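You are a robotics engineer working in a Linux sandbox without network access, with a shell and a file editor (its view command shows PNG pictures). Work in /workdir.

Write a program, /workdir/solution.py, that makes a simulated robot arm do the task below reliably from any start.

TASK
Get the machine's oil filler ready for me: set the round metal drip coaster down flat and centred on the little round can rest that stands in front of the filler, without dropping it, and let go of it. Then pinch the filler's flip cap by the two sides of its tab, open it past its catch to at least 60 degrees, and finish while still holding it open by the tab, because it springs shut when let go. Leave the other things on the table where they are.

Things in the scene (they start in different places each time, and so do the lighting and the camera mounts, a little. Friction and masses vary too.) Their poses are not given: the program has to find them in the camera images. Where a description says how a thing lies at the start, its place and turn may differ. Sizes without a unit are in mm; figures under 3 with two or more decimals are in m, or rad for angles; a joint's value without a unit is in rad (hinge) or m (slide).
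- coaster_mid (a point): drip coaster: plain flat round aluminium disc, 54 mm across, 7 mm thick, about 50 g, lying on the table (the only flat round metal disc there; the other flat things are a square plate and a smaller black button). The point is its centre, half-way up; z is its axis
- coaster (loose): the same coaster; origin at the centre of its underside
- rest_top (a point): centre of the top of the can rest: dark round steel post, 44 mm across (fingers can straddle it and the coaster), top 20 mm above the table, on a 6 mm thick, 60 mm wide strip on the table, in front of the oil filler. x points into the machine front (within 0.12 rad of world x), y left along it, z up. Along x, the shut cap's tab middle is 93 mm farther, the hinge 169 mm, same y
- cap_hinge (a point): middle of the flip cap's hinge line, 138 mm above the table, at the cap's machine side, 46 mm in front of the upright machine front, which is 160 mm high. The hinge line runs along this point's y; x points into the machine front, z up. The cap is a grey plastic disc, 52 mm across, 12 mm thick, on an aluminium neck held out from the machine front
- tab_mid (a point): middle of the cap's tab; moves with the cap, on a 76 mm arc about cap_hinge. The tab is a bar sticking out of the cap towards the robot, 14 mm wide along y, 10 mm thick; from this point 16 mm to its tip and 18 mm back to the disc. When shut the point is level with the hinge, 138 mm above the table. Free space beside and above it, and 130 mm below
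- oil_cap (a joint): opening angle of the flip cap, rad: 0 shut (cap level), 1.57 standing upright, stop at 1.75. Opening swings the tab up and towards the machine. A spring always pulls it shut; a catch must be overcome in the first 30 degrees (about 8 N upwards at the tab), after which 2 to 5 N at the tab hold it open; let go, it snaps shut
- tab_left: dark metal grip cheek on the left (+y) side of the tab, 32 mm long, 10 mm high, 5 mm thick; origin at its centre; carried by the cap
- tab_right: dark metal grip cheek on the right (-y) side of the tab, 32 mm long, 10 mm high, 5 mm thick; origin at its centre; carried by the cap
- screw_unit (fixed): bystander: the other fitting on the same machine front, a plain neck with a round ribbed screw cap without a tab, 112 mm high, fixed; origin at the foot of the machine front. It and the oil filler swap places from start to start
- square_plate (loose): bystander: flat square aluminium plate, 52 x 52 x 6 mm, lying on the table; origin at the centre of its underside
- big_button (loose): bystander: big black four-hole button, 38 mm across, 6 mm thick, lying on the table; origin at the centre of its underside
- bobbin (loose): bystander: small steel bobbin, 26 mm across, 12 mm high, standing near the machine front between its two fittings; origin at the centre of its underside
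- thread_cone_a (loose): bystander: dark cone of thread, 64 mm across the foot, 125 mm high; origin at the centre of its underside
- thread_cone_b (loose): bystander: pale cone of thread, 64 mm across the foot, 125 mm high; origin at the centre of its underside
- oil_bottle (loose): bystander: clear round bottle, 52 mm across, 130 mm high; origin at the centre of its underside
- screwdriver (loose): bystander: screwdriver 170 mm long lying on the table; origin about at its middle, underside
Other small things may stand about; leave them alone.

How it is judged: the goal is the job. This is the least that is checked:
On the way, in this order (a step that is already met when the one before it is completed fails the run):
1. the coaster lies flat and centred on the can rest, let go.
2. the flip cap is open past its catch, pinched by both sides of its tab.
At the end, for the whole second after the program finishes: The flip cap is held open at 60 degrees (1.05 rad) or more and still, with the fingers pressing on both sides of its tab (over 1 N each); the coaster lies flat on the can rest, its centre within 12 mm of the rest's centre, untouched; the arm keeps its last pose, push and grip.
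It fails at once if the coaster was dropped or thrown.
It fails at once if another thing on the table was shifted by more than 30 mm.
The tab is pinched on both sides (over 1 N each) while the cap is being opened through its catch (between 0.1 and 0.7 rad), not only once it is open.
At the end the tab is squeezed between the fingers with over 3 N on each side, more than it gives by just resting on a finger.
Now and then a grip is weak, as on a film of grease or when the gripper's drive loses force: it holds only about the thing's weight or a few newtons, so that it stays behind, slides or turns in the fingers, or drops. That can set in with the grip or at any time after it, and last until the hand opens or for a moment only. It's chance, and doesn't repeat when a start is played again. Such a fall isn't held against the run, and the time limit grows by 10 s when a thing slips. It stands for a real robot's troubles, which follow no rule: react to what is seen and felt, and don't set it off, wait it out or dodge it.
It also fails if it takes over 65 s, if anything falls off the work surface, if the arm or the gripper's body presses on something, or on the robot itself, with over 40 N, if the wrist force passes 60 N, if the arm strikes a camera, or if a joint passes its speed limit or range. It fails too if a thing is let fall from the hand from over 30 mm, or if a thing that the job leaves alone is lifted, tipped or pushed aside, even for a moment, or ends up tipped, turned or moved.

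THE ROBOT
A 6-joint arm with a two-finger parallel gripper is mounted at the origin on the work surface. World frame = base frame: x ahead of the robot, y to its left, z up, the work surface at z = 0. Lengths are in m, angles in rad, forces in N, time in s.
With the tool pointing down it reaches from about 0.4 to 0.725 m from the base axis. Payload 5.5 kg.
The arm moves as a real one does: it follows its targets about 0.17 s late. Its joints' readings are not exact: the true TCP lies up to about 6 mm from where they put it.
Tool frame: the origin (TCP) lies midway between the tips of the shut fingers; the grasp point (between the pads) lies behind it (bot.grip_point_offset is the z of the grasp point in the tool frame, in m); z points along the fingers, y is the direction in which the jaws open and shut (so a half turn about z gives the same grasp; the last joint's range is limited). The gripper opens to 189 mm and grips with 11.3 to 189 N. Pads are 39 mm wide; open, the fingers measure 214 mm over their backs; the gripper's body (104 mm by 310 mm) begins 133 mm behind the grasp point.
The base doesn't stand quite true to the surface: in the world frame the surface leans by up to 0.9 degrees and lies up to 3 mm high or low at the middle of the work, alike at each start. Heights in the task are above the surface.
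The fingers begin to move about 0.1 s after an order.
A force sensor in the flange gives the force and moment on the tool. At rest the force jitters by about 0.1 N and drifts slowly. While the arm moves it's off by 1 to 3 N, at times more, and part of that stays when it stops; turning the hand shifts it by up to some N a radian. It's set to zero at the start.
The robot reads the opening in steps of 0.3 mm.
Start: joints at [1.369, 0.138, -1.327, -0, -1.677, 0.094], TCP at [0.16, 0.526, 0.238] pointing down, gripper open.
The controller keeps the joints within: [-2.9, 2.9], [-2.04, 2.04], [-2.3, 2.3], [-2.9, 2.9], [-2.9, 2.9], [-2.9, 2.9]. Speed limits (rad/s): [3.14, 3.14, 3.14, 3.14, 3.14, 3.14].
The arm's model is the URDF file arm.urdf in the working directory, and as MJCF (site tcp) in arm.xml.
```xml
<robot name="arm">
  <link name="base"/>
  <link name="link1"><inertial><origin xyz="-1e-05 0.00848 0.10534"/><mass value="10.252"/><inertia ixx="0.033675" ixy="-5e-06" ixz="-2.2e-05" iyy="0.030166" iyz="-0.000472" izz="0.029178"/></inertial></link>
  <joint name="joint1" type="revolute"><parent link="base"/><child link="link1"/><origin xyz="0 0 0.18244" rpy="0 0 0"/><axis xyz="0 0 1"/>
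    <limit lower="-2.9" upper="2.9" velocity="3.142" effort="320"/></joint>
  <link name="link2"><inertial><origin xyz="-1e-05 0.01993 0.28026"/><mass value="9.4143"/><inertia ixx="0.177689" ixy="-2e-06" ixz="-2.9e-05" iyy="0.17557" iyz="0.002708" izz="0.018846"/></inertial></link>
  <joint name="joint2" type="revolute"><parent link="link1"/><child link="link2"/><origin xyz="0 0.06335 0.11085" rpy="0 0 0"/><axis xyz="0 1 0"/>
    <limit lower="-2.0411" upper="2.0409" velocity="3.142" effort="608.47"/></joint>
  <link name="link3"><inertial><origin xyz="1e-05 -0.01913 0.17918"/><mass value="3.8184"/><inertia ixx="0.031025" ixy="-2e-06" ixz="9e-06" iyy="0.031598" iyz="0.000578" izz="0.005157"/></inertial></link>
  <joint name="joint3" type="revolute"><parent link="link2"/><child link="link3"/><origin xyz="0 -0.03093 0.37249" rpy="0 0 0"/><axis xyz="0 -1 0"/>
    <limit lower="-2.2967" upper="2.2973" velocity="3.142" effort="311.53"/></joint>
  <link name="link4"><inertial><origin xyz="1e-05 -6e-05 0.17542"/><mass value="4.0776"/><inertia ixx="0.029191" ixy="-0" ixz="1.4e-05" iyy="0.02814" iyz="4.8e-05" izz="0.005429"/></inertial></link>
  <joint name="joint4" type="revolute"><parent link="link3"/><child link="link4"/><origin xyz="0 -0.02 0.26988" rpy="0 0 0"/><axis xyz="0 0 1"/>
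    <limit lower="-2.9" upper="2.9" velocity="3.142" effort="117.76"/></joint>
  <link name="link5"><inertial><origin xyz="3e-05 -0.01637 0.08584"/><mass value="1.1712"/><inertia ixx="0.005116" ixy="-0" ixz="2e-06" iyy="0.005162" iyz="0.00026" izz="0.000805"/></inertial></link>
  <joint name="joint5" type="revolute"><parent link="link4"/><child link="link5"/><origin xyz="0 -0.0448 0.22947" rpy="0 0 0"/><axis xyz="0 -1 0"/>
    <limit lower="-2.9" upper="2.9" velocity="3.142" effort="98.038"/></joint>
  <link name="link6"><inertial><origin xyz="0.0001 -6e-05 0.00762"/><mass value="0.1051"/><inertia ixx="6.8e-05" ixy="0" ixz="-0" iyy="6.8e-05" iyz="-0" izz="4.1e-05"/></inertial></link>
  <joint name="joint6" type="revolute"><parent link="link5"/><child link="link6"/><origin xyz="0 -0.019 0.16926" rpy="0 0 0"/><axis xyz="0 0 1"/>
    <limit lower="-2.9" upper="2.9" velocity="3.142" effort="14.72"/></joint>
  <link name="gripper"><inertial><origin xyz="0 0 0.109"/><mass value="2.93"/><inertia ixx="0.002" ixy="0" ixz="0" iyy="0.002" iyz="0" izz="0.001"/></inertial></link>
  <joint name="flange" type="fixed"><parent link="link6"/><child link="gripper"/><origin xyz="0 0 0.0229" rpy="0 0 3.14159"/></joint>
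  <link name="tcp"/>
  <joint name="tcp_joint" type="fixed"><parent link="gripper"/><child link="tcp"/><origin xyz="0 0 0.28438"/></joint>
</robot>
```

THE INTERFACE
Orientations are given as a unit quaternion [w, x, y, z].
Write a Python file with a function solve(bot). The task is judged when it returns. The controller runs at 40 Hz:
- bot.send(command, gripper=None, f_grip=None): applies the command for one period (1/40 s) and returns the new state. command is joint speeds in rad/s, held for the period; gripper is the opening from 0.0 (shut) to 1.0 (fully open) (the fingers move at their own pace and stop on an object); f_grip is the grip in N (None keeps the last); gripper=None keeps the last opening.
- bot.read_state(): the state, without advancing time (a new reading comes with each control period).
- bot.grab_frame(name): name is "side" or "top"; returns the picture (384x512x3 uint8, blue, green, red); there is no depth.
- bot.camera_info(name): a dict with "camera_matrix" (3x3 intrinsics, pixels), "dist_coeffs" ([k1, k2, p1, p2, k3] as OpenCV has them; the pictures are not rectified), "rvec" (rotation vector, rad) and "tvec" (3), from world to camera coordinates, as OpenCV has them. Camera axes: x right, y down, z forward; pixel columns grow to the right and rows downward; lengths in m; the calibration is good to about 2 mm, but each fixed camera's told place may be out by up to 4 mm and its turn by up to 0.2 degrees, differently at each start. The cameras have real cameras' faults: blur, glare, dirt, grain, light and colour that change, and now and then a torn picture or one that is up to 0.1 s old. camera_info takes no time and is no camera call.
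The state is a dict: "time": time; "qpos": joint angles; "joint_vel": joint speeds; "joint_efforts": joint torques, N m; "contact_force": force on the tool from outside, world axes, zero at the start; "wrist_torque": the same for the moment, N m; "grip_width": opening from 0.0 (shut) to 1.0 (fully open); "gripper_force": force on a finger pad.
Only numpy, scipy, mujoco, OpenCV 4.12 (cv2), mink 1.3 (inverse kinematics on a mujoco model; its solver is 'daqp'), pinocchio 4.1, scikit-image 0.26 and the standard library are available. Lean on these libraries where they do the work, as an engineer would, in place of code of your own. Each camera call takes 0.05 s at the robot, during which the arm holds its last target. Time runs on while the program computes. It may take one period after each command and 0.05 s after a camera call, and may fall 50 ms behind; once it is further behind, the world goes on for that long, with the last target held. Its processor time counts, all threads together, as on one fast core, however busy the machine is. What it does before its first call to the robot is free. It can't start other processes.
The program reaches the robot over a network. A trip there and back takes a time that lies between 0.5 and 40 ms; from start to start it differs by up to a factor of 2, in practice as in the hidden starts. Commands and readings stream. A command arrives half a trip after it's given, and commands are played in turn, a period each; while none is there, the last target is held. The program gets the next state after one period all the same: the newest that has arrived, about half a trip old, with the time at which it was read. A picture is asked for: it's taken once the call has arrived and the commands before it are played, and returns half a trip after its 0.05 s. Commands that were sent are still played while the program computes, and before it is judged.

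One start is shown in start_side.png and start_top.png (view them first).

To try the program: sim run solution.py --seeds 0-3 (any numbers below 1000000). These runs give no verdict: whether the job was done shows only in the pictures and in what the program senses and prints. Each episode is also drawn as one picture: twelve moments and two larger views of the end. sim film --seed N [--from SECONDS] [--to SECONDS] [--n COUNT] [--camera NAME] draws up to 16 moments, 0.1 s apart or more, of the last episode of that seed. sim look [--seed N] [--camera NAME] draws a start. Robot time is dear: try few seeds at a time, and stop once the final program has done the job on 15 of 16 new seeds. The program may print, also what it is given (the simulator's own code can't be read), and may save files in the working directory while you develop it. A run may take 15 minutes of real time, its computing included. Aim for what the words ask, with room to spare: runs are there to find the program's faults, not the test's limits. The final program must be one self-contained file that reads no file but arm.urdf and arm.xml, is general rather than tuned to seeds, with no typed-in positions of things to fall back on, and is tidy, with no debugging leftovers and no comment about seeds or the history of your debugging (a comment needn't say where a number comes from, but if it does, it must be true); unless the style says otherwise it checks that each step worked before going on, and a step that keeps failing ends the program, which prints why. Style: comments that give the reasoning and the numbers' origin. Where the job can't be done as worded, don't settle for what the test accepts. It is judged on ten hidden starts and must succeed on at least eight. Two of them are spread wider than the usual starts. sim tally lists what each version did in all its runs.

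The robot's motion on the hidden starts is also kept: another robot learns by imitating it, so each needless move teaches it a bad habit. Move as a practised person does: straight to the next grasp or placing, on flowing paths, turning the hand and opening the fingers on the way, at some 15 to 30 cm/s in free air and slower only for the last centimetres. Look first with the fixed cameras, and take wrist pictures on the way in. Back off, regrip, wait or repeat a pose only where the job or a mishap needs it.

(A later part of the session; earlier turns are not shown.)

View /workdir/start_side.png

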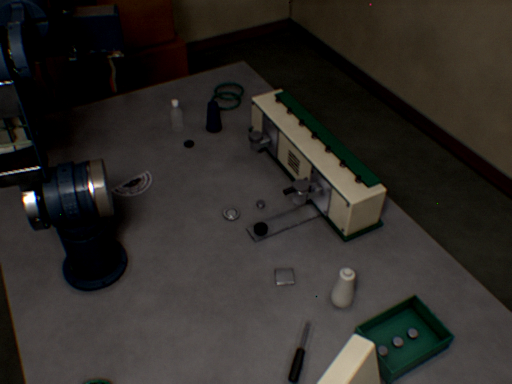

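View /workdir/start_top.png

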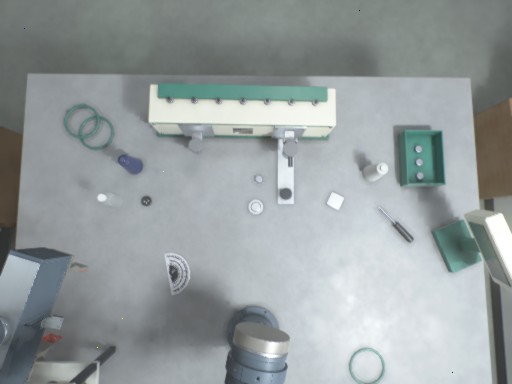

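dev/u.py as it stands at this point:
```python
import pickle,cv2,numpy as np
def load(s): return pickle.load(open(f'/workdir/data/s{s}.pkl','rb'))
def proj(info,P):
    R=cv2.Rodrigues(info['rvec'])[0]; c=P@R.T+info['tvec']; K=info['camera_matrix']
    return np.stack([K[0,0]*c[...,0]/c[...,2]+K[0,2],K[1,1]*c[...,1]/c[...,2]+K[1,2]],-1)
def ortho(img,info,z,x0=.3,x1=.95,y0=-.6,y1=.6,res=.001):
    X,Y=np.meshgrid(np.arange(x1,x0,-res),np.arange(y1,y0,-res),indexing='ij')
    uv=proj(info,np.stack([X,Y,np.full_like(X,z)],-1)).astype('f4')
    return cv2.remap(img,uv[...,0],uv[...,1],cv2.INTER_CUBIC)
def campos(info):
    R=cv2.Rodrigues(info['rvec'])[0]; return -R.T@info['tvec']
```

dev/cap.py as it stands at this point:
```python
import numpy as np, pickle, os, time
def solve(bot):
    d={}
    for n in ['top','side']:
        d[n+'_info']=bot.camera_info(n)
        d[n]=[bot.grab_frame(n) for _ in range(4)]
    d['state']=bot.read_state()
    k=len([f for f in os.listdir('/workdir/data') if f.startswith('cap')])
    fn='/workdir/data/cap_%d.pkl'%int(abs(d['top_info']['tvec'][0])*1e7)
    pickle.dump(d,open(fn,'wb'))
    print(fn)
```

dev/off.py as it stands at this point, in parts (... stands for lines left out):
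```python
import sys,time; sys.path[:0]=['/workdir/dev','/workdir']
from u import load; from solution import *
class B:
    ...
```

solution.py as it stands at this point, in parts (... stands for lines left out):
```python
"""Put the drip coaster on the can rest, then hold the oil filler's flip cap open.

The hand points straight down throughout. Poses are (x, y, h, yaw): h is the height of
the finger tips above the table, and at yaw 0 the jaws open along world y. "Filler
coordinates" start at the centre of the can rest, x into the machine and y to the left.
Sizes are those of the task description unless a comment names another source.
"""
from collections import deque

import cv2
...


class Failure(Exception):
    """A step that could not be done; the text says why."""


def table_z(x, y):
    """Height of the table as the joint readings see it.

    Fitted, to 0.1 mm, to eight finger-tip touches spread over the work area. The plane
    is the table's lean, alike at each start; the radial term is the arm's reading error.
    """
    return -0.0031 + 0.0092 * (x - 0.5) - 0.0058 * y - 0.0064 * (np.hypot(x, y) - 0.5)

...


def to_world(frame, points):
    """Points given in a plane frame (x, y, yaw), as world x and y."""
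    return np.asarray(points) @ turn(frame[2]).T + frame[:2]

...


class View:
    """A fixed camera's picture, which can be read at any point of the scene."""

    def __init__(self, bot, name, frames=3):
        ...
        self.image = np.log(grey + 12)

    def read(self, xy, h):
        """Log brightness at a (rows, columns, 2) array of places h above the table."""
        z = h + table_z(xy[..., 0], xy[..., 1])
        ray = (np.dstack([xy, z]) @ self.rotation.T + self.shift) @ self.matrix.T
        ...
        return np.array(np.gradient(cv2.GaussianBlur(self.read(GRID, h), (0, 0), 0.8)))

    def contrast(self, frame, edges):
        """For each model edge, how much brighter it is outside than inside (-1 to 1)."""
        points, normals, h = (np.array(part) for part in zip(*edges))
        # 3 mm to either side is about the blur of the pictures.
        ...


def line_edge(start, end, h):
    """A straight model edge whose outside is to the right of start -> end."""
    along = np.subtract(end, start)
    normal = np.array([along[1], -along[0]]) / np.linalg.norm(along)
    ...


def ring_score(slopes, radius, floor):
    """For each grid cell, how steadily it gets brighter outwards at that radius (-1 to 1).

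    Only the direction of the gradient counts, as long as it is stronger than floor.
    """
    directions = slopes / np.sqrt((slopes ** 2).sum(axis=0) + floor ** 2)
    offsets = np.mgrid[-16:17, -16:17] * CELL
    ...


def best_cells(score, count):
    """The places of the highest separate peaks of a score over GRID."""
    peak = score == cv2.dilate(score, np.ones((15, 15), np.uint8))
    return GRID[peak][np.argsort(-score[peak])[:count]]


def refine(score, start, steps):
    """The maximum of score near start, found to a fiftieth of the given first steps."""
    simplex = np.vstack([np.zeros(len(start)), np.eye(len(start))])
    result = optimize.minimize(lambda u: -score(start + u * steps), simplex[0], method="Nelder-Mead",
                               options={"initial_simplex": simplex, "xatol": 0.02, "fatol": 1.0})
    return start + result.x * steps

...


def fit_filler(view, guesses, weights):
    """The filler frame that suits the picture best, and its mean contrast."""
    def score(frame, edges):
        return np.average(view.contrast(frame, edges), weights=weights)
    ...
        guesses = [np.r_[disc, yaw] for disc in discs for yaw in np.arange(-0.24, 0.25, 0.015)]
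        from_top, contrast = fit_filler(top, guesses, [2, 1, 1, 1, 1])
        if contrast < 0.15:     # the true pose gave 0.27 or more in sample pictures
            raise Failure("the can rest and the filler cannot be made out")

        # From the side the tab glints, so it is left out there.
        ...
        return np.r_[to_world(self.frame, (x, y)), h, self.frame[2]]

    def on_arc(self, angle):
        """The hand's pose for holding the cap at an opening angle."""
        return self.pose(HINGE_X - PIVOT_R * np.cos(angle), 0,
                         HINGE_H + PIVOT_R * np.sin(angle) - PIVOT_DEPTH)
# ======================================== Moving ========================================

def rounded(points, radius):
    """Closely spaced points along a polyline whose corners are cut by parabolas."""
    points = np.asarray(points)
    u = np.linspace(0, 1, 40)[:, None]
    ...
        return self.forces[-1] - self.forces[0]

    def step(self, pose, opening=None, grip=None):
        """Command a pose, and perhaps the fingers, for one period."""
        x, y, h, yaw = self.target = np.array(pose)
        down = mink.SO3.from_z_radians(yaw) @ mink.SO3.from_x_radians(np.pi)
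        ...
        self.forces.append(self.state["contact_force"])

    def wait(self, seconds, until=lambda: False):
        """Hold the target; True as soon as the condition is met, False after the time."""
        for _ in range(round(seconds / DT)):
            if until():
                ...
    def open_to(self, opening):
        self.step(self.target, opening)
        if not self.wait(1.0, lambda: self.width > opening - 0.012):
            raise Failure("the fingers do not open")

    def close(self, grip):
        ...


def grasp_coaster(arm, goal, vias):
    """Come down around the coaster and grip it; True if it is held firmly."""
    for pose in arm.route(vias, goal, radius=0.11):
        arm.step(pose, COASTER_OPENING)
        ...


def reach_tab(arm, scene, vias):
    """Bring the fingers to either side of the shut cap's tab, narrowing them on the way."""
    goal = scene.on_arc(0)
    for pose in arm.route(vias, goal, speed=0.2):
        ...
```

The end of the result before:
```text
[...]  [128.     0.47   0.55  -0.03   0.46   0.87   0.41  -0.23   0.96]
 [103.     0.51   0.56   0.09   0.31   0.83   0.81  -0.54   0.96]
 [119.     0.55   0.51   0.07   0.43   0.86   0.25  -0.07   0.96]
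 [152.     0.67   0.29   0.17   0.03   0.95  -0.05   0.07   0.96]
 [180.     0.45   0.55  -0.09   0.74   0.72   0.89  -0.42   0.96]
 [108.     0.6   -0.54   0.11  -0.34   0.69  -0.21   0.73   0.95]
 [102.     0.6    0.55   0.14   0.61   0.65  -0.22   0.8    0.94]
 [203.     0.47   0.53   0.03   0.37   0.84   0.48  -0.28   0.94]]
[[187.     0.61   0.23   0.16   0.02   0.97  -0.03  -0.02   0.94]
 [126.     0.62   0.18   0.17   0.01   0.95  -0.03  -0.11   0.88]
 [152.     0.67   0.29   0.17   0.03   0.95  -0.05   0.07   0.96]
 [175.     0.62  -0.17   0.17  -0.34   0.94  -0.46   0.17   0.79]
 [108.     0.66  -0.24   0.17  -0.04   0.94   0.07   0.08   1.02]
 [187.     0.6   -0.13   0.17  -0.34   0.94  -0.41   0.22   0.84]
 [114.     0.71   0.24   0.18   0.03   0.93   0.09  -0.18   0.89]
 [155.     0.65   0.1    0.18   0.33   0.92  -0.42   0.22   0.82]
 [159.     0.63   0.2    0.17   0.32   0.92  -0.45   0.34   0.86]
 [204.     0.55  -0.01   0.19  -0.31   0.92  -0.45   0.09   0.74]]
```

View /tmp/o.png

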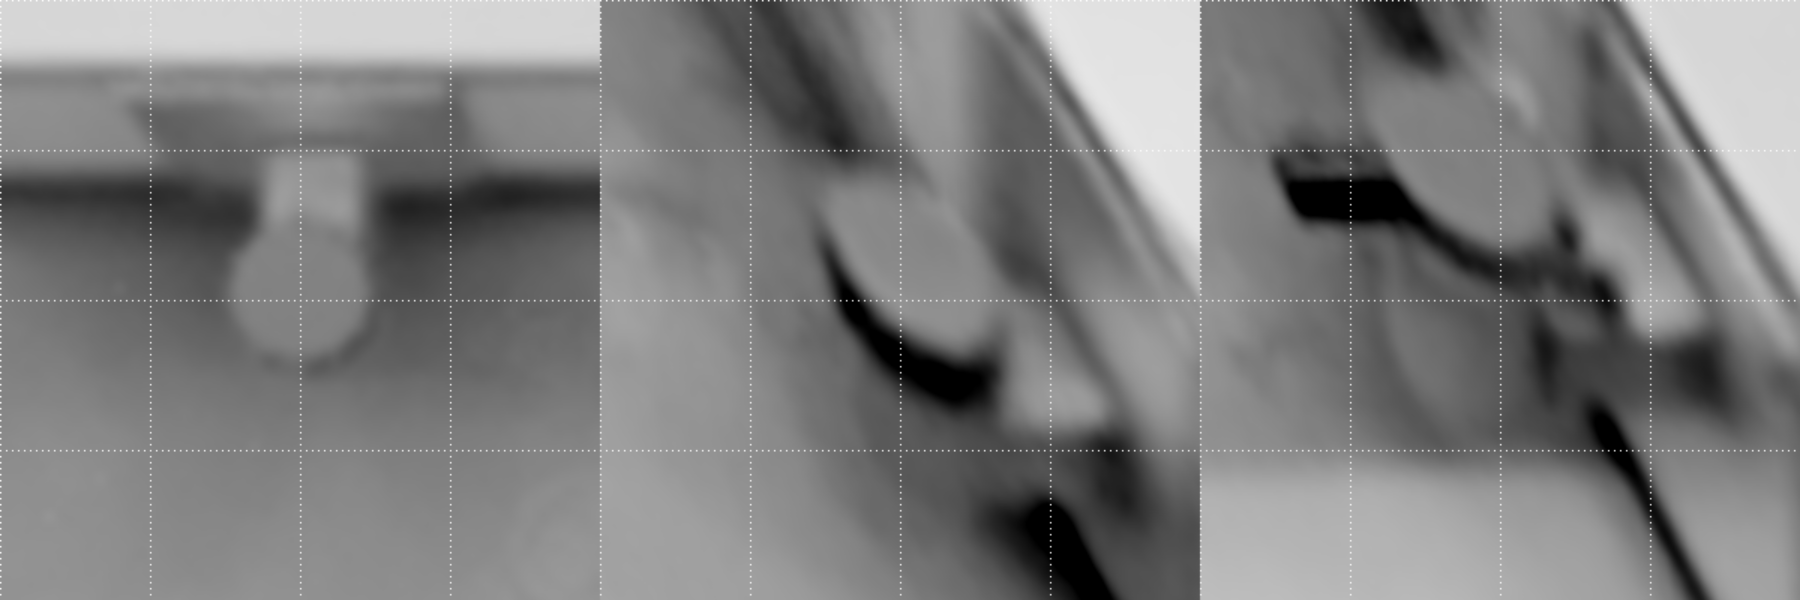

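```bash
cd /workdir; cat > solution.py <<'E'
"""Put the drip coaster on the can rest, then hold the oil filler's flip cap open.

A pose of the hand is (x, y, h, yaw, lean). h is the height of the finger tips above the
table. At yaw 0 the jaws open along world y. At lean 0 the fingers point straight down;
leaning takes the wrist back towards the robot. "Filler coordinates" start at the centre
of the can rest, x into the machine and y to the left. Lengths are in m. Sizes are those
of the task description unless a comment names another source.
"""
from collections import deque, namedtuple

import cv2
import mink
import mujoco
import numpy as np
from scipy import ndimage, optimize

DT = 1 / 40
TRIES = 4                       # for each step; the 65 s leave room for about that many

# ---- The things, in filler coordinates ----
COASTER_D, COASTER_H = 0.054, 0.007
POST_R, POST_H = 0.022, 0.020
STRIP_HALF_W, STRIP_H = 0.030, 0.006
TAB_X, TAB_W, TAB_TOP = (0.077, 0.109), 0.014, 0.143
CAP_X, CAP_R, CAP_TOP = 0.137, 0.026, 0.144
HINGE_X, HINGE_H = 0.169, 0.138
FRONT_X, FRONT_H = 0.215, 0.160
SCREW_TOP = 0.112
# Measured in pictures, with y counted towards the screw unit's side.
SCREW_X, SCREW_Y, SCREW_R = 0.152, 0.320, 0.024
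FRONT_ENDS, MACHINE_DEPTH = (-0.148, 0.468), 0.13

# ---- The hand ----
FULL_WIDTH, PAD_HALF_W = 0.189, 0.0195
COASTER_OPENING = 0.078         # 12 mm a side, twice the error to be expected
TAB_OPENING = 0.040             # 13 mm a side
COASTER_GRIP = 20.0             # N; the coaster weighs 0.5 N
TAB_GRIP = 25.0                 # N; friction has to carry the catch's 8 N
TIP_GAP = 0.001                 # tips above the table, which leaves 6 mm of pad on the rim
CARRY_H = 0.048                 # clears the post and the screwdriver, yet a fall stays short
TRAVEL_H = 0.175                # clears the cones, the bottle and the machine
# The hand at COASTER_OPENING as boxes: (back, front, half length along the jaws, bottom,
# top), from the finger tips. From pictures, and from touching the machine with it.
HAND = np.array([(-0.020, 0.020, 0.052, 0.000, 0.050),      # pads
                 (-0.020, 0.020, 0.063, 0.040, 0.140),      # fingers, which bow outwards
                 (-0.025, 0.025, 0.097, 0.138, 0.160),      # the fingers' slides
                 (-0.037, 0.037, 0.155, 0.153, 0.284),      # body
                 (-0.070, -0.030, 0.018, 0.145, 0.200)])    # bracket on the body

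# The hand keeps its attitude while the tab turns between the pads, about a point PIVOT_R
# from the hinge and PIVOT_DEPTH above the tips. The pads' corners are hypot(19.5, 16) =
# 25 mm from that point and the disc ends 58 mm from the hinge, which leaves them 6 mm.
PIVOT_R, PIVOT_DEPTH = 0.089, 0.016
# With the pivot at 84 degrees, the pads' rear edges are 29 mm in front of the hinge. The
# tab (92 mm to its tip) is between them only from 68 degrees on, so a firm pinch proves
# the angle even with the hinge misjudged by 10 mm. The stop is at 100 degrees.
OPEN_ANGLE = np.radians(84)


class Failure(Exception):
    """A step that could not be done; the text says why."""


def table_z(x, y):
    """Height of the table as the joint readings see it.

    Fitted, to 0.1 mm, to eight finger-tip touches spread over the work area. The table's
    lean and the arm's reading error, which it takes in, were alike at each start.
    """
    return -0.0031 + 0.0092 * (x - 0.5) - 0.0058 * y - 0.0064 * (np.hypot(x, y) - 0.5)


def turn(angle):
    return np.array([[np.cos(angle), -np.sin(angle)], [np.sin(angle), np.cos(angle)]])


def to_world(frame, points):
    """Points given in a plane frame (x, y, yaw), as world x and y."""
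    return np.asarray(points) @ turn(frame[2]).T + frame[:2]


def to_local(frame, points):
    return (np.asarray(points) - frame[:2]) @ turn(frame[2])


def circle(radius, centre=(0, 0)):
    angles = np.linspace(0, 2 * np.pi, 24, endpoint=False)
    return centre + radius * np.column_stack([np.cos(angles), np.sin(angles)])


def at_height(pose, h):
    return np.r_[pose[:2], h, pose[3:]]


# ======================================== Seeing ========================================

CELL = 0.002                    # grid of the plan views; a pixel of the top camera is 3.6 mm
GRID = np.stack(np.meshgrid(np.arange(0.26, 0.78, CELL), np.arange(-0.60, 0.60, CELL),
                            indexing="ij"), axis=-1)        # the part of the table in reach


class View:
    """A fixed camera's picture, which can be read at any point of the scene."""

    def __init__(self, bot, name, frames=3):
        info = bot.camera_info(name)
        self.rotation = cv2.Rodrigues(np.asarray(info["rvec"], float))[0]
        self.shift = np.asarray(info["tvec"], float)
        self.matrix = np.asarray(info["camera_matrix"], float)
        self.eye = -self.rotation.T @ self.shift
        # Levelling removes flicker, and the median removes grain and torn pictures.
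        greys = [cv2.cvtColor(bot.grab_frame(name), cv2.COLOR_BGR2GRAY) for _ in range(frames)]
        level = np.mean(greys)
        grey = np.median([g * (level / max(g.mean(), 1.0)) for g in greys], axis=0)
        grey = cv2.undistort(grey.astype(np.float32), self.matrix, np.asarray(info["dist_coeffs"]))
        # In the logarithm an edge is equally strong in light and in shadow. The offset
        # keeps the grain of nearly black pixels from looking like edges.
        self.image = np.log(grey + 12)

    def read(self, xy, h):
        """Log brightness at a (rows, columns, 2) array of places h above the table."""
        z = h + table_z(xy[..., 0], xy[..., 1])
        ray = (np.dstack([xy, z]) @ self.rotation.T + self.shift) @ self.matrix.T
        pixels = (ray[..., :2] / ray[..., 2:]).astype(np.float32)
        return cv2.remap(self.image, pixels, None, cv2.INTER_CUBIC, borderMode=cv2.BORDER_REPLICATE)

    def slopes(self, h):
        """Brightness gradient (x, y) over GRID, for things whose top is at h."""
        return np.array(np.gradient(cv2.GaussianBlur(self.read(GRID, h), (0, 0), 0.8)))

    def along_ray(self, xy, h, other_h):
        """Where the line of sight through (xy, h) passes the height other_h."""
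        return self.eye[:2] + (xy - self.eye[:2]) * (self.eye[2] - other_h) / (self.eye[2] - h)

    def contrast(self, frame, edges):
        """For each model edge, how much brighter it is outside than inside (-1 to 1)."""
        points, normals, h = (np.array(part) for part in zip(*edges))
        # 3 mm to either side is about the blur of the pictures.
        step = (self.read(to_world(frame, points + 0.003 * normals), h)
                - self.read(to_world(frame, points - 0.003 * normals), h))
        return np.tanh(step).mean(axis=1)


def line_edge(start, end, h):
    """A straight model edge whose outside is to the right of start -> end."""
    along = np.subtract(end, start)
    normal = np.array([along[1], -along[0]]) / np.linalg.norm(along)
    return np.linspace(start, end, 24), np.tile(normal, (24, 1)), np.full(24, h)


def round_edge(radius, h):
    return circle(radius), circle(1.0), np.full(24, h)


def ring_score(slopes, radius, floor):
    """For each grid cell, how steadily it gets brighter outwards at that radius (-1 to 1).

    Only the direction of the gradient counts, as long as it is stronger than floor.
    """
    directions = slopes / np.sqrt((slopes ** 2).sum(axis=0) + floor ** 2)
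    offsets = np.mgrid[-16:17, -16:17] * CELL
    distance = np.hypot(*offsets)
    ring = np.abs(distance - radius) < 0.9 * CELL
    kernels = offsets * ring / (np.maximum(distance, CELL) * ring.sum())
    return sum(cv2.filter2D(d, -1, k.astype(np.float32)) for d, k in zip(directions, kernels))


def best_cells(score, count):
    """The places of the highest separate peaks of a score over GRID."""
    peak = score == cv2.dilate(score, np.ones((15, 15), np.uint8))
    return GRID[peak][np.argsort(-score[peak])[:count]]


def refine(score, start, steps):
    """The maximum of score near start, found to a fiftieth of the given first steps."""
    simplex = np.vstack([np.zeros(len(start)), np.eye(len(start))])
    options = {"initial_simplex": simplex, "xatol": 0.02, "fatol": np.inf}
    best = optimize.minimize(lambda u: -score(start + u * steps), simplex[0],
                             method="Nelder-Mead", options=options)
    return start + best.x * steps


def filler_edges(view, frame):
    """Edges that are brighter outside: post, machine top (left, right), tab (two sides)."""
    points, normals, _ = round_edge(POST_R, POST_H)
    # The post is dark all over, so on the camera's side its outline is its foot.
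    near = normals @ to_local(frame, view.eye[:2]) > 0
    return [(points, normals, np.where(near, STRIP_H, POST_H)),
            line_edge((FRONT_X, 0.06), (FRONT_X, 0.14), FRONT_H),
            line_edge((FRONT_X, -0.14), (FRONT_X, -0.06), FRONT_H),
            line_edge((TAB_X[0], -TAB_W / 2), (TAB_X[1], -TAB_W / 2), TAB_TOP),
            line_edge((TAB_X[1], TAB_W / 2), (TAB_X[0], TAB_W / 2), TAB_TOP)]


def fit_filler(view, guesses, weights):
    """The filler frame that suits the picture best, and its mean contrast."""
    def score(frame):
        return np.average(view.contrast(frame, edges), weights=weights)

    edges = filler_edges(view, guesses[0])
    start = max(guesses, key=score)
    edges = filler_edges(view, start)
    frame = refine(score, start, np.array([0.002, 0.002, 0.01]))
    return frame, score(frame)


class Scene:
    """Where the filler and the machine stand, from both cameras."""

    def __init__(self, top, side):
        # Any dark disc may be the post; only the real one has the tab and machine behind it.
        discs = best_cells(ring_score(top.slopes(POST_H), POST_R, 0.03), 4)
        guesses = [np.r_[disc, yaw] for disc in discs for yaw in np.arange(-0.24, 0.25, 0.015)]
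        self.from_top, contrast = fit_filler(top, guesses, [2, 1, 1, 1, 1])
        if contrast < 0.1:      # about 0.4 is usual
            raise Failure("the can rest and the filler cannot be made out")

        # From the side the tab glints, so it is left out there.
        shifts = np.arange(-0.016, 0.017, 0.004)
        guesses = [self.from_top + (dx, dy, 0) for dx in shifts for dy in shifts]
        self.from_side, contrast = fit_filler(side, guesses, [2, 1, 1, 0, 0])
        gap = self.from_side - self.from_top
        if contrast < 0.1 or np.hypot(*gap[:2]) > 0.022 or abs(gap[2]) > 0.03:
            self.from_side, gap = self.from_top, np.zeros(3)    # more than calibration explains
        # The cameras' errors are independent, so their mean is better than either. The
        # side camera looks along y at a slant and counts less in that direction.
        self.frame = self.from_top + gap * (0.5, 0.3, 0.4)
        self.top_error = (self.from_top - self.frame)[:2]

        # The machine's top edge runs on towards the screw unit, to the left or the right.
        left, right = top.contrast(self.from_top, [
            line_edge((FRONT_X, 0.2), (FRONT_X, 0.44), FRONT_H),
            line_edge((FRONT_X, -0.44), (FRONT_X, -0.2), FRONT_H)])
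        mirror = np.array([1, 1 if left > right else -1])
        self.caps = [(to_world(self.frame, (CAP_X, 0)), CAP_TOP),
                     (to_world(self.frame, mirror * (SCREW_X, SCREW_Y)), SCREW_TOP)]
        corners = [(FRONT_X + MACHINE_DEPTH, FRONT_ENDS[0]), (FRONT_X, FRONT_ENDS[0]),
                   (FRONT_X, FRONT_ENDS[1]), (FRONT_X + MACHINE_DEPTH, FRONT_ENDS[1])]
        outlines = [(np.linspace(corners[:-1], corners[1:], 80).reshape(-1, 2), [FRONT_H]),
                    (circle(CAP_R, (CAP_X, 0)), [CAP_TOP, 0.1, 0.06]),          # cap and neck
                    (circle(TAB_W / 2, (TAB_X[0] + TAB_W / 2, 0)), [TAB_TOP]),
                    (circle(TAB_W / 2, (TAB_X[1] - TAB_W / 2, 0)), [TAB_TOP]),
                    (np.linspace((HINGE_X, -CAP_R), (HINGE_X, CAP_R), 5), [CAP_TOP]),
                    (circle(SCREW_R, (SCREW_X, SCREW_Y)), [SCREW_TOP, 0.08, 0.05])]
        self.fixed = np.vstack([np.c_[to_world(self.frame, mirror * xy), np.full(len(xy), h)]
                                for xy, heights in outlines for h in heights])

    def pose(self, x, y, h, lean=0.0):
        """The hand's pose at a point in filler coordinates, with the jaws along the hinge."""
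        return np.r_[to_world(self.frame, (x, y)), h, self.frame[2], lean]

    def crowding(self, pose, margin):
        """0 if the open hand keeps the margin to the machine and its fittings, 1 if it touches."""
        near = self.fixed[np.linalg.norm(self.fixed[:, :2] - pose[:2], axis=1) < 0.2]
        ahead, aside = to_local(pose[[0, 1, 3]], near[:, :2]).T
        ahead, up = turn(-pose[4]) @ [ahead, near[:, 2] - pose[2]]
        back, front, half, bottom, top = HAND.T[:, :, None]
        over = np.array([np.maximum(back - ahead, ahead - front), np.abs(aside) - half,
                         np.maximum(bottom - up, up - top)])
        gaps = np.linalg.norm(np.maximum(over, 0), axis=0) + np.minimum(over.max(axis=0), 0)
        return (1 - gaps.min(initial=margin) / margin) ** 2


def find_coaster(top, scene):
    """The coaster's centre (x, y) and the height of what it lies on, or None.

    From above it is a bright disc with a dark groove of 17 mm radius (measured in
    pictures). The plate is not round, and the button and the post are dark.
    """
    radii = COASTER_D / 2, 0.0195, 0.014        # its rim, and the groove's two sides
    slopes = top.slopes(COASTER_H)
    grain = np.sqrt(np.median((slopes ** 2).sum(axis=0))) + 1e-3
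    rim, outer, inner = (ring_score(slopes, radius, grain) for radius in radii)
    score = -rim + np.minimum(outer, -inner)
    for centre, h in scene.caps:                # the two caps are pale discs too
        seen = top.along_ray(centre + scene.top_error, h, COASTER_H)
        score[np.linalg.norm(GRID - seen, axis=-1) < 0.015] = 0
    if score.max() < 1.0:                       # a rim alone cannot give more than 1
        return None
    rings = [round_edge(radius, COASTER_H) for radius in radii]
    seen = refine(lambda xy: top.contrast(np.r_[xy, 0], rings) @ (-1, 1, -1),
                  best_cells(score, 1)[0], CELL / 2)

    # After a slip it may lie on the post, or so that the fingers come down on the strip.
    x, y = to_local(scene.from_top, top.along_ray(seen, COASTER_H, POST_H + COASTER_H))
    floor = 0.0
    if np.hypot(x, y) < POST_R:
        floor = POST_H
    elif abs(y) < STRIP_HALF_W + PAD_HALF_W and x > -0.056:     # the strip ends at -36 mm
        floor = STRIP_H
    return top.along_ray(seen, COASTER_H, floor + COASTER_H) - scene.top_error, floor


def post_is_covered(side, scene):
    return True


# ======================================= Planning =======================================

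# pose: the hand's; ahead: how far the coaster's centre is in front of the tips' middle;
# floor: the height of the coaster's underside.
Grasp = namedtuple("Grasp", "pose ahead floor")


def plan_grasp(top, scene, centre, floor, present_yaw):
    """The plainest grasp of the coaster that keeps the hand clear of its neighbours."""
    # Any clear edge near the coaster, but for its own rim and shadow, counts as a thing.
    strength = np.hypot(*top.slopes(floor + COASTER_H))
    strength = np.clip((strength - 3 * np.median(strength) - 0.015) / 0.02, 0, 1)
    places = GRID - scene.top_error
    distance = np.linalg.norm(places - centre, axis=-1)
    near = (distance > COASTER_D / 2 + 0.012) & (distance < 0.09) & (floor < POST_H)
    things, strength = places[near], strength[near]

    def grasp(yaw, ahead, lean):
        h = floor + TIP_GAP + PAD_HALF_W * np.sin(lean)
        return Grasp(np.r_[to_world(np.r_[centre, yaw], (-ahead, 0)), h, yaw, lean], ahead, floor)

    def cost(option):
        pose = option.pose
        over = np.abs(to_local(pose[[0, 1, 3]], things)) - HAND[0, 1:3]
        gaps = np.linalg.norm(np.maximum(over, 0), axis=1)
        # A risk of contact outweighs everything; the rest ranks the safe grasps.
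        return (30 * scene.crowding(pose, 0.012)
                + 0.2 * strength @ np.maximum(1 - gaps / 0.018, 0) ** 2
                + 0.3 * abs(pose[3] - present_yaw) + 0.7 * abs(pose[3] - scene.frame[2])
                + 100 * option.ahead + 25 * pose[4])

    # Half a turn holds every grasp, and this half keeps the last joint within its range.
    # Close to the machine the hand can stand back, gripping with the front of the pads,
    # and lean a little; at 5 degrees 3 mm of pad are still on the rim.
    return min((grasp(yaw, ahead, lean) for yaw in np.radians(np.arange(-80, 101, 4))
                for ahead, lean in [(0, 0), (0.010, 0), (0.010, np.radians(5))]), key=cost)


def on_arc(scene, angle):
    """The hand's pose for holding the cap at an opening angle."""
    # From arm.xml: the wrist is 0.476 above the tips and the shoulder 0.293 above the
    # table, and the arm is straight at 0.87. If the top of the arc needs more than 0.82,
    # the hand leans, which brings the wrist nearer by about 0.38 per radian.
    far = np.linalg.norm(to_world(scene.frame, (HINGE_X, 0)))
    reach = np.hypot(far, HINGE_H + PIVOT_R - PIVOT_DEPTH + 0.476 - 0.293)
    lean = np.clip((reach - 0.82) / 0.38, 0, 0.3)
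    return scene.pose(HINGE_X - PIVOT_R * np.cos(angle) + PIVOT_DEPTH * np.sin(lean), 0,
                      HINGE_H + PIVOT_R * np.sin(angle) - PIVOT_DEPTH * np.cos(lean), lean)


def rounded(points, radius):
    """Closely spaced points along a polyline whose corners are cut by parabolas."""
    u = np.linspace(0, 1, 40)[:, None]
    pieces, here = [], points[0]
    for i, corner in enumerate(points[1:-1], 1):
        before, after = here - corner, points[i + 1] - corner
        # Leave half of a leg for the next corner, and the last fifth of the path straight.
        room = 0.8 if i == len(points) - 2 else 0.5
        enter = corner + before * min(0.8, radius / (np.linalg.norm(before) + 1e-9))
        leave = corner + after * min(room, radius / (np.linalg.norm(after) + 1e-9))
        pieces += [here + u * (enter - here),
                   (1 - u) ** 2 * enter + 2 * u * (1 - u) * corner + u ** 2 * leave]
        here = leave
    return np.vstack(pieces + [here + u * (points[-1] - here)])


def ease(u):
    u = np.clip(u, 0, 1)
    return u * u * (3 - 2 * u)


def route(start, vias, goal, radius=0.03, speed=0.28, end_speed=0.015):
    """One pose for each control period, on a flowing path from start by vias to goal."""
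    path = rounded(np.array([pose[:3] for pose in [start, *vias, goal]]), radius)
    length = np.r_[0, np.cumsum(np.linalg.norm(np.diff(path, axis=0), axis=1))]
    s = np.linspace(0, length[-1] + 1e-6, 400)
    left = s[-1] - s
    # 0.6 m/s^2 at both ends. In the last centimetres the speed falls with the distance
    # left, so that the arm, 0.17 s late, has nearly caught up when it arrives.
    v = np.minimum.reduce([np.full_like(s, speed), np.sqrt(0.01 ** 2 + 1.2 * s),
                           np.sqrt(end_speed ** 2 + 1.2 * left), end_speed + 5 * left])
    t = np.r_[0, np.cumsum(2 * np.diff(s) / (v[1:] + v[:-1]))]
    # The hand turns in the middle 55 % of the time, clear of the things at both ends. A
    # big turn on a short way sets the pace, at no more than 2 rad/s.
    ticks = int(max(t[-1], 1.5 * abs(goal[3] - start[3]) / 2 / 0.55) / DT) + 2
    progress = ndimage.gaussian_filter1d(np.interp(np.linspace(0, t[-1], ticks), t, s), 1.5,
                                         mode="nearest")
    progress = np.r_[progress, s[-1]]
    share = ease((np.linspace(0, 1, len(progress))[:, None] - 0.15) / 0.55)
    return np.column_stack([*(np.interp(progress, length, axis) for axis in path.T),
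                            start[3:] + share * (goal[3:] - start[3:])])


def safest(scene, routes):
    """The quickest route, unless another keeps clearly farther from the machine."""
    return min(routes, key=lambda poses: 0.02 * len(poses)
               + sum(scene.crowding(pose, 0.02) for pose in poses[::4] if pose[2] > 0.015))


def around_base(start, goal):
    """A via, if one is needed, that keeps the hand's long body 0.2 from the arm's base."""
    line = np.linspace(start, goal, 21)
    distance = np.linalg.norm(line[:, :2], axis=1)
    i = np.argmin(distance)
    if distance[i] > 0.34 or not 3 < i < 17:
        return []
    return [np.r_[line[i, :2] * 0.37 / distance[i], line[i, 2:]]]


# ======================================== Moving ========================================

class Arm:
    """Follows poses by means of joint speeds, and keeps the newest readings."""

    def __init__(self, bot):
        self.bot = bot
        model = mujoco.MjModel.from_xml_path("arm.xml")
        self.state = bot.read_state()
        self.commanded = mink.Configuration(model, self.state["qpos"])
        self.measured = mink.Configuration(model, self.state["qpos"])
        self.task = mink.FrameTask("tcp", "site", position_cost=1.0, orientation_cost=0.3)
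        self.limits = [mink.ConfigurationLimit(model)]
        self.forces = deque([self.state["contact_force"]], maxlen=12)
        self.target = self.pose

    @property
    def pose(self):
        self.measured.update(self.state["qpos"])
        tcp = self.measured.get_transform_frame_to_world("tcp", "site").as_matrix()
        x, y, z = tcp[:3, 3]
        return np.array([x, y, z - table_z(x, y), np.arctan2(tcp[1, 0], tcp[0, 0]),
                         np.arcsin(tcp[2, 0])])

    @property
    def width(self):
        return self.state["grip_width"] * FULL_WIDTH

    @property
    def support(self):
        """The upward force gained in the last 0.3 s; the sensor's offset changes more slowly."""
        return self.forces[-1][2] - self.forces[0][2]

    def holds(self, width, grip):
        """Whether the fingers are on a thing of that width, with a good part of the grip."""
        return abs(self.width - width) < 0.004 and self.state["gripper_force"] > 0.4 * grip

    def step(self, pose, opening=None, grip=None):
        """Command a pose, and perhaps the fingers, for one period."""
        x, y, h, yaw, lean = self.target = np.array(pose)
        attitude = mink.SO3.from_rpy_radians(np.pi, -lean, yaw)
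        place = np.array([x, y, h + table_z(x, y)])
        self.task.set_target(mink.SE3.from_rotation_and_translation(attitude, place))
        speeds = mink.solve_ik(self.commanded, [self.task], DT, "daqp", damping=1e-6,
                               limits=self.limits)
        speeds /= max(1, np.abs(speeds).max() / 2.6)        # the limit is 3.14 rad/s
        self.commanded.integrate_inplace(speeds, DT)
        self.state = self.bot.send(speeds, None if opening is None else opening / FULL_WIDTH, grip)
        self.forces.append(self.state["contact_force"])

    def nudge(self, shift):
        self.step(self.target + np.r_[shift, 0, 0])

    def wait(self, seconds, until=lambda: False):
        """Hold the target; True as soon as the condition is met, False after the time."""
        for _ in range(round(seconds / DT)):
            if until():
                return True
            self.step(self.target)
        return until()

    def stop_descent(self):
        """Take back the lead that the target has over the arm, so that it stops pushing."""
        self.step(at_height(self.target, self.pose[2]))

    def release(self, opening):
        self.step(self.target, opening)
        if not self.wait(1.5, lambda: self.width > opening - 0.012):
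            raise Failure("the fingers do not open")

    def await_fingers(self, opening):
        """Wait until the fingers, closing from that opening, have stopped."""
        widths = deque(maxlen=3)

        def stopped():
            widths.append(self.width)
            return len(widths) == 3 and np.ptp(widths) < 0.0005 and self.width < opening - 0.003

        self.wait(1.0, stopped)


# ======================================== The job ========================================

def survey(bot):
    """Find the filler and the coaster before the arm comes into the pictures."""
    for _ in range(TRIES):
        top, side = View(bot, "top"), View(bot, "side")
        try:
            scene = Scene(top, side)
        except Failure as failure:
            reason = failure
            continue
        found = find_coaster(top, scene)
        if found:
            return scene, top, found
        reason = Failure("the coaster cannot be made out")
    raise reason


def look_again(bot, arm, scene):
    """Swing the arm out of the top camera's way and find the coaster anew."""
    # 0.8 rad to the left frees the spot below the hand; at 1.3 rad the whole table shows.
    for bearing in min(np.arctan2(arm.target[1], arm.target[0]) + 0.8, 1.3), 1.3:
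        goal = np.array([0.45 * np.cos(bearing), 0.45 * np.sin(bearing), 0.2, bearing / 2, 0])
        above = at_height(arm.target, max(arm.target[2], 0.2))
        for pose in route(arm.target, [above, *around_base(above, goal)], goal, 0.06,
                          end_speed=0.05):
            arm.step(pose, COASTER_OPENING if arm.pose[2] > TRAVEL_H - 0.02 else None)
        arm.wait(0.15)
        top = View(bot, "top")
        found = find_coaster(top, scene)
        if found:
            return top, found
    raise Failure("the coaster is not on the rest and cannot be found")


def approach(arm, scene, goal):
    """The way to a grasp: over the tall things and down, from the front if it is tight."""
    routes = []
    for back in 0.0, 0.05:
        above = at_height(goal, TRAVEL_H)
        above[:2] -= back * turn(scene.frame[2])[:, 0]
        last = [at_height(goal, goal[2] + 0.04)] if back else []
        routes.append(route(arm.target, [*around_base(arm.target, above), above, *last], goal, 0.11))
    return safest(scene, routes)


def grip_coaster(arm, poses):
    """Come down around the coaster and grip it; True if it is held firmly."""
    def blocked():
        return arm.pose[2] < poses[-1][2] + 0.03 and arm.support > 8    # N; motion gives up to 5

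    for pose in poses:
        arm.step(pose, COASTER_OPENING)
        if blocked():
            break
    arm.wait(0.5, lambda: blocked() or arm.pose[2] < arm.target[2] + 0.001)
    if blocked():
        arm.stop_descent()
        if arm.pose[2] > poses[-1][2] + COASTER_H:      # on top of something: do not close
            return False
    arm.step(arm.target, 0.0, COASTER_GRIP)
    arm.await_fingers(COASTER_OPENING)
    return arm.wait(0.15, lambda: arm.holds(COASTER_D, COASTER_GRIP))


def carry_coaster(arm, scene, grasp):
    """Carry the coaster to the rest and set it down there; False if it was lost."""
    def lost():
        return abs(arm.width - COASTER_D) > 0.005

    start = arm.target
    seat = POST_H + arm.pose[2] - grasp.floor       # the tips' height with it on the post
    goal = scene.pose(-grasp.ahead, 0, seat + 0.002, start[4])
    up, over = at_height(start, CARRY_H), at_height(goal, CARRY_H)
    # From a place close to the machine it may have to back out to pass the fittings.
    x, y = to_local(scene.frame, start[:2])
    ways = [[up, over]] + [[up, scene.pose(0.05, y * share, CARRY_H), over]
                           for share in (0.7, 1.0) if x > 0.06]
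    for pose in safest(scene, [route(start, way, goal, 0.05, 0.25, 0.008) for way in ways]):
        arm.step(pose)
        if lost():
            return False
        if arm.pose[2] < seat + 0.012 and arm.support > 12:     # it hangs low in the fingers
            break

    # The contact is stiff (about 2 N for each mm/s), so the last millimetres are slow. By
    # 3 mm below the seat the coaster is down, even if it slid up in the fingers unfelt.
    while arm.pose[2] > seat - 0.003 and arm.target[2] > seat - 0.008:
        if arm.support > (3 if arm.pose[2] < seat + 0.003 else 12):
            break
        arm.nudge((0, 0, -0.008 * DT))
        if lost():
            return False
    arm.stop_descent()
    return True


def reach_tab(arm, scene, via):
    """Bring the fingers to either side of the shut cap's tab, narrowing them on the way."""
    for pose in route(arm.target, [via], on_arc(scene, 0), speed=0.2):
        clear_of_coaster = arm.pose[2] > POST_H + COASTER_H + 0.012
        arm.step(pose, TAB_OPENING if clear_of_coaster else None)


def place_coaster(bot, arm, scene, top, found):
    """Get the coaster onto the rest. Ends with the fingers on either side of the tab."""
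    grasp = None
    for _ in range(TRIES):
        if grasp is None:
            grasp = plan_grasp(top, scene, *found, arm.target[3])
            poses = approach(arm, scene, grasp.pose)
        else:
            poses = route(arm.target, [at_height(grasp.pose, arm.target[2])], grasp.pose)
        gripped = grip_coaster(arm, poses)
        placed = gripped and carry_coaster(arm, scene, grasp)
        # If the grip was weak from the first, or the coaster stayed behind as the hand
        # rose, it still lies there and only needs a fresh grip.
        risen = arm.pose[:3] - grasp.pose[:3]
        stayed = (np.hypot(*risen[:2]) < 0.012 and risen[2] < 0.02 if gripped
                  else abs(arm.width - COASTER_D) < 0.005)
        arm.release(COASTER_OPENING)
        if placed:
            reach_tab(arm, scene, at_height(arm.target, CARRY_H))
            if post_is_covered(View(bot, "side", frames=1), scene):
                return
            print("The coaster is not seen on the rest; looking from above.")
        elif stayed:
            print("The coaster slipped and stayed behind; gripping it again.")
            continue
        else:
            print("The coaster is not in the hand; looking for it.")
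        top, found = look_again(bot, arm, scene)
        grasp = None
        if found[1] == POST_H and np.linalg.norm(found[0] - scene.frame[:2]) < 0.006:
            reach_tab(arm, scene, scene.pose(0.03, 0, TRAVEL_H))
            return
    raise Failure(f"the coaster was not on the rest after {TRIES} tries")


def pinch_tab(arm, across, zero):
    """Close on the tab and centre the hand on it; True once both pads press alike."""
    def push():
        return (arm.state["contact_force"] - zero) @ across

    arm.step(arm.target, 0.0, TAB_GRIP)
    arm.await_fingers(TAB_OPENING)
    # A finger that meets the tab first stalls the other. The opening that is left tells
    # how far off the hand is, and the push tells to which side.
    shift = np.sign(push()) * np.clip(arm.width - TAB_W, 0, 0.02) / 2
    for _ in range(4 if abs(shift) > 0.0004 else 0):
        arm.nudge(across * shift / 4)
    for _ in range(round(1.5 / DT)):
        if arm.width < TAB_W + 0.0008 and abs(push()) < TAB_GRIP / 2:
            return arm.wait(0.15, lambda: arm.holds(TAB_W, TAB_GRIP))
        arm.nudge(across * 0.0003 * push() * DT)
    return False


def swing_cap(arm, scene, across, zero):
    """Take the pinched tab along its arc; True if it is still pinched, at rest, at the top."""
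    forward = np.r_[turn(scene.frame[2])[:, 0], 0]
    offset = (arm.target - on_arc(scene, 0))[:3]
    angles = deque([0.0], maxlen=8)     # the oldest is where the arm, 0.17 s late, is now
    for angle in OPEN_ANGLE * ease(np.linspace(0, 1, round(1.9 / DT))):
        # The hinge is known only to some millimetres, so the hand gives way, sideways and
        # along the tab, to any force beyond the sensor's 4 N of doubt. With this arm's
        # delay, 0.4 mm/s for each newton is as fast as stays calm.
        angles.append(angle)
        outward = -np.cos(angles[0]) * forward + (0, 0, np.sin(angles[0]))
        for axis in across, outward:
            load = (arm.state["contact_force"] - zero) @ axis
            offset += axis * 0.0004 * (load - np.clip(load, -4, 4)) * DT
        arm.step(on_arc(scene, angle) + np.r_[offset, 0, 0])
        if not arm.holds(TAB_W, TAB_GRIP):
            return False
    if arm.wait(0.5, lambda: not arm.holds(TAB_W, TAB_GRIP)):
        return False
    return np.linalg.norm((arm.pose - on_arc(scene, OPEN_ANGLE))[:2]) < 0.01


def open_cap(arm, scene):
    """Pinch the tab, which stands between the fingers, and hold the cap open by it."""
    across = np.r_[turn(scene.frame[2])[:, 1], 0]
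    for attempt in range(TRIES):
        if attempt:
            print("The tab is not held firmly; letting the cap shut and pinching it again.")
            arm.release(TAB_OPENING)
            reach_tab(arm, scene, at_height(on_arc(scene, 0), min(arm.target[2], TRAVEL_H)))
        arm.wait(0.4, lambda: np.linalg.norm((arm.pose - arm.target)[:3]) < 0.002)
        zero = np.mean(list(arm.forces)[-3:], axis=0)
        if pinch_tab(arm, across, zero) and swing_cap(arm, scene, across, zero):
            return
    raise Failure(f"the cap was not held open after {TRIES} tries")


def solve(bot):
    arm = Arm(bot)
    try:
        scene, top, found = survey(bot)
        place_coaster(bot, arm, scene, top, found)
        open_cap(arm, scene)
    except Failure as failure:
        print(f"Stopped: {failure}.")
    else:
        print("The coaster is on the rest and the cap is held open.")
E
cat > dev/off.py <<'E'
import sys,time,glob; sys.path[:0]=['/workdir/dev','/workdir']
from u import load; from solution import *
import solution as S
class B:
    def __init__(s,d): s.d=d; s.i=0
    def camera_info(s,n): return s.d[n+'_info']
    def grab_frame(s,n): s.i+=1; return s.d[n][s.i%len(s.d[n])]
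class A: target=np.array([.16,.526,.24,1.275,0])
def gap(sc,p): return .03*(1-np.sqrt(sc.crowding(p,.03)))*1e3
if __name__=='__main__':
  for s in map(int,sys.argv[1:]):
    b=B(load(s)); t=time.process_time(); sc,top,f=survey(b); g=plan_grasp(top,sc,*f,1.275); r=approach(A,sc,g.pose)
    print(s,sc.frame.round(3),(sc.top_error*1e3).round(1),(to_local(sc.frame,f[0])*1e3).round(),f[1],'yaw',round(np.degrees(g.pose[3]-sc.frame[2])),g.ahead,g.pose[4].round(2),'gap %.1f route %.1f n %d'%(gap(sc,g.pose),min(gap(sc,p) for p in r),len(r)),'t %.2f'%(time.process_time()-t))
E
for s in 197 143 187 188 166 163 118 133 115 209; do sim run dev/cap.py --seeds $s >/dev/null; mv data/cap_*.pkl data/s$s.pkl; done
python dev/off.py $(seq 0 23) 197 143 187 188 166 163 118 133 115 209
```

```text
0 [ 0.485 -0.137 -0.116] [4.  0.7] [  3. 388.] 0.0 yaw 3 0 0.0 gap 30.0 route 30.0 n 112 t 0.30
1 [ 0.46  -0.072  0.107] [-0.1  3.7] [  23. -209.] 0.0 yaw 2 0 0.0 gap 30.0 route 30.0 n 172 t 0.29
2 [ 0.417 -0.227 -0.097] [ 0.5 -2.1] [ 65. 234.] 0.0 yaw 2 0 0.0 gap 30.0 route 30.0 n 136 t 0.31
3 [ 0.42  -0.259  0.022] [1. 0.] [ 57. 167.] 0.0 yaw 47 0 0.0 gap 13.0 route 13.0 n 146 t 0.28
4 [ 0.468 -0.166 -0.099] [ 0.4 -0.3] [-68. 578.] 0.0 yaw 2 0 0.0 gap 30.0 route 30.0 n 91 t 0.22
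5 [ 0.472  0.225 -0.049] [ 1.2 -1. ] [ -82. -471.] 0.0 yaw 3 0 0.0 gap 30.0 route 30.0 n 162 t 0.22
6 [ 0.462  0.239 -0.027] [-2.  -0.7] [ -40. -367.] 0.0 yaw 2 0 0.0 gap 30.0 route 30.0 n 147 t 0.23
7 [ 0.467 -0.205 -0.061] [ 1.2 -1.7] [-23. 100.] 0.0 yaw -1 0 0.0 gap 30.0 route 30.0 n 146 t 0.23
8 [0.393 0.198 0.071] [2.9 2.1] [ 55. 148.] 0.0 yaw -8 0 0.0 gap 12.3 route 12.3 n 93 t 0.25
9 [0.498 0.063 0.068] [ 5.9 -0.5] [124. 322.] 0.0 yaw 12 0 0.0 gap 30.0 route 30.0 n 110 t 0.24
10 [ 0.424 -0.081 -0.087] [ 1.  -1.7] [106. 170.] 0.0 yaw -15 0 0.0 gap 11.6 route 11.6 n 130 t 0.26
11 [ 0.467  0.264 -0.109] [-2.3 -1.6] [  21. -567.] 0.0 yaw 2 0 0.0 gap 30.0 route 30.0 n 172 t 0.27
12 [ 0.434 -0.012 -0.076] [ 3.4 -0.3] [-54. 276.] 0.0 yaw 0 0 0.0 gap 30.0 route 30.0 n 97 t 0.24
13 [ 0.451 -0.054 -0.055] [ 3.8 -0.3] [-36. 351.] 0.0 yaw -1 0 0.0 gap 30.0 route 30.0 n 97 t 0.26
14 [0.475 0.127 0.09 ] [1.5 1.7] [  65. -148.] 0.0 yaw 15 0 0.0 gap 16.4 route 16.4 n 142 t 0.25
15 [ 0.448  0.086 -0.108] [1.6 1.2] [-59. 171.] 0.0 yaw 2 0 0.0 gap 30.0 route 30.0 n 98 t 0.25
16 [ 0.468 -0.118 -0.036] [-1.1 -0.5] [ 22. 122.] 0.0 yaw 2 0 0.0 gap 17.8 route 17.8 n 135 t 0.26
17 [ 0.419  0.165 -0.029] [-1.   0.6] [  40. -107.] 0.0 yaw 6 0 0.0 gap 14.8 route 14.8 n 126 t 0.25
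18 [ 0.503  0.245 -0.099] [ 0.2 -2.1] [ -55. -279.] 0.0 yaw 2 0 0.0 gap 30.0 route 30.0 n 135 t 0.24
19 [ 0.419  0.236 -0.101] [0.3 0.2] [ 161. -561.] 0.0 yaw 90 0 0.0 gap 30.0 route 30.0 n 181 t 0.24
20 [0.457 0.171 0.007] [0.9 0.7] [ -71. -632.] 0.0 yaw 100 0 0.0 gap 30.0 route 30.0 n 194 t 0.24
21 [ 0.509  0.282 -0.1  ] [4.5 2.2] [  86. -223.] 0.0 yaw 2 0 0.0 gap 30.0 route 30.0 n 135 t 0.23
22 [0.497 0.22  0.036] [ 1.4 -1.6] [ -22. -453.] 0.0 yaw 2 0 0.0 gap 30.0 route 30.0 n 165 t 0.23
23 [ 0.428 -0.11  -0.092] [ 4.1 -0.1] [-10. 393.] 0.0 yaw 1 0 0.0 gap 30.0 route 30.0 n 100 t 0.22
197 [ 0.43  -0.134  0.02 ] [-4.1 -0.9] [142. 462.] 0.0 yaw 7 0.01 0.0 gap 28.2 route 28.2 n 108 t 0.23
143 [ 0.407 -0.173  0.039] [4.7 1.9] [132. 281.] 0.0 yaw 26 0.01 0.09 gap 4.1 route 4.0 n 125 t 0.23
187 [ 0.438  0.228 -0.045] [-0.6  1.2] [122.  92.] 0.0 yaw -45 0.01 0.09 gap 12.1 route 12.0 n 118 t 0.23
188 [0.46  0.145 0.028] [ 0.9 -0.7] [102.  89.] 0.0 yaw -42 0.01 0.0 gap 16.3 route 16.3 n 115 t 0.23
166 [ 0.463  0.243 -0.065] [ 1.5 -0.1] [ 114. -284.] 0.0 yaw -4 0.01 0.09 gap 11.0 route 9.9 n 145 t 0.23
163 [ 0.428 -0.165  0.075] [ 0.2 -2.9] [116. 111.] 0.0 yaw -16 0.01 0.09 gap 11.3 route 11.3 n 143 t 0.22
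118 [ 0.454 -0.141 -0.068] [-4.1  0.8] [-126.  589.] 0.0 yaw 0 0 0.0 gap 30.0 route 30.0 n 78 t 0.22
133 [ 0.494 -0.212  0.019] [3.8 3.4] [ 77. 280.] 0.0 yaw -1 0 0.0 gap 29.7 route 29.7 n 133 t 0.23
115 [ 0.496 -0.133  0.082] [1.1 1.5] [  70. -266.] 0.0 yaw -1 0 0.0 gap 30.0 route 30.0 n 191 t 0.23
209 [ 0.418 -0.163 -0.115] [-2.  -2.2] [ -15. -264.] 0.0 yaw -21 0 0.0 gap 30.0 route 30.0 n 188 t 0.23
```

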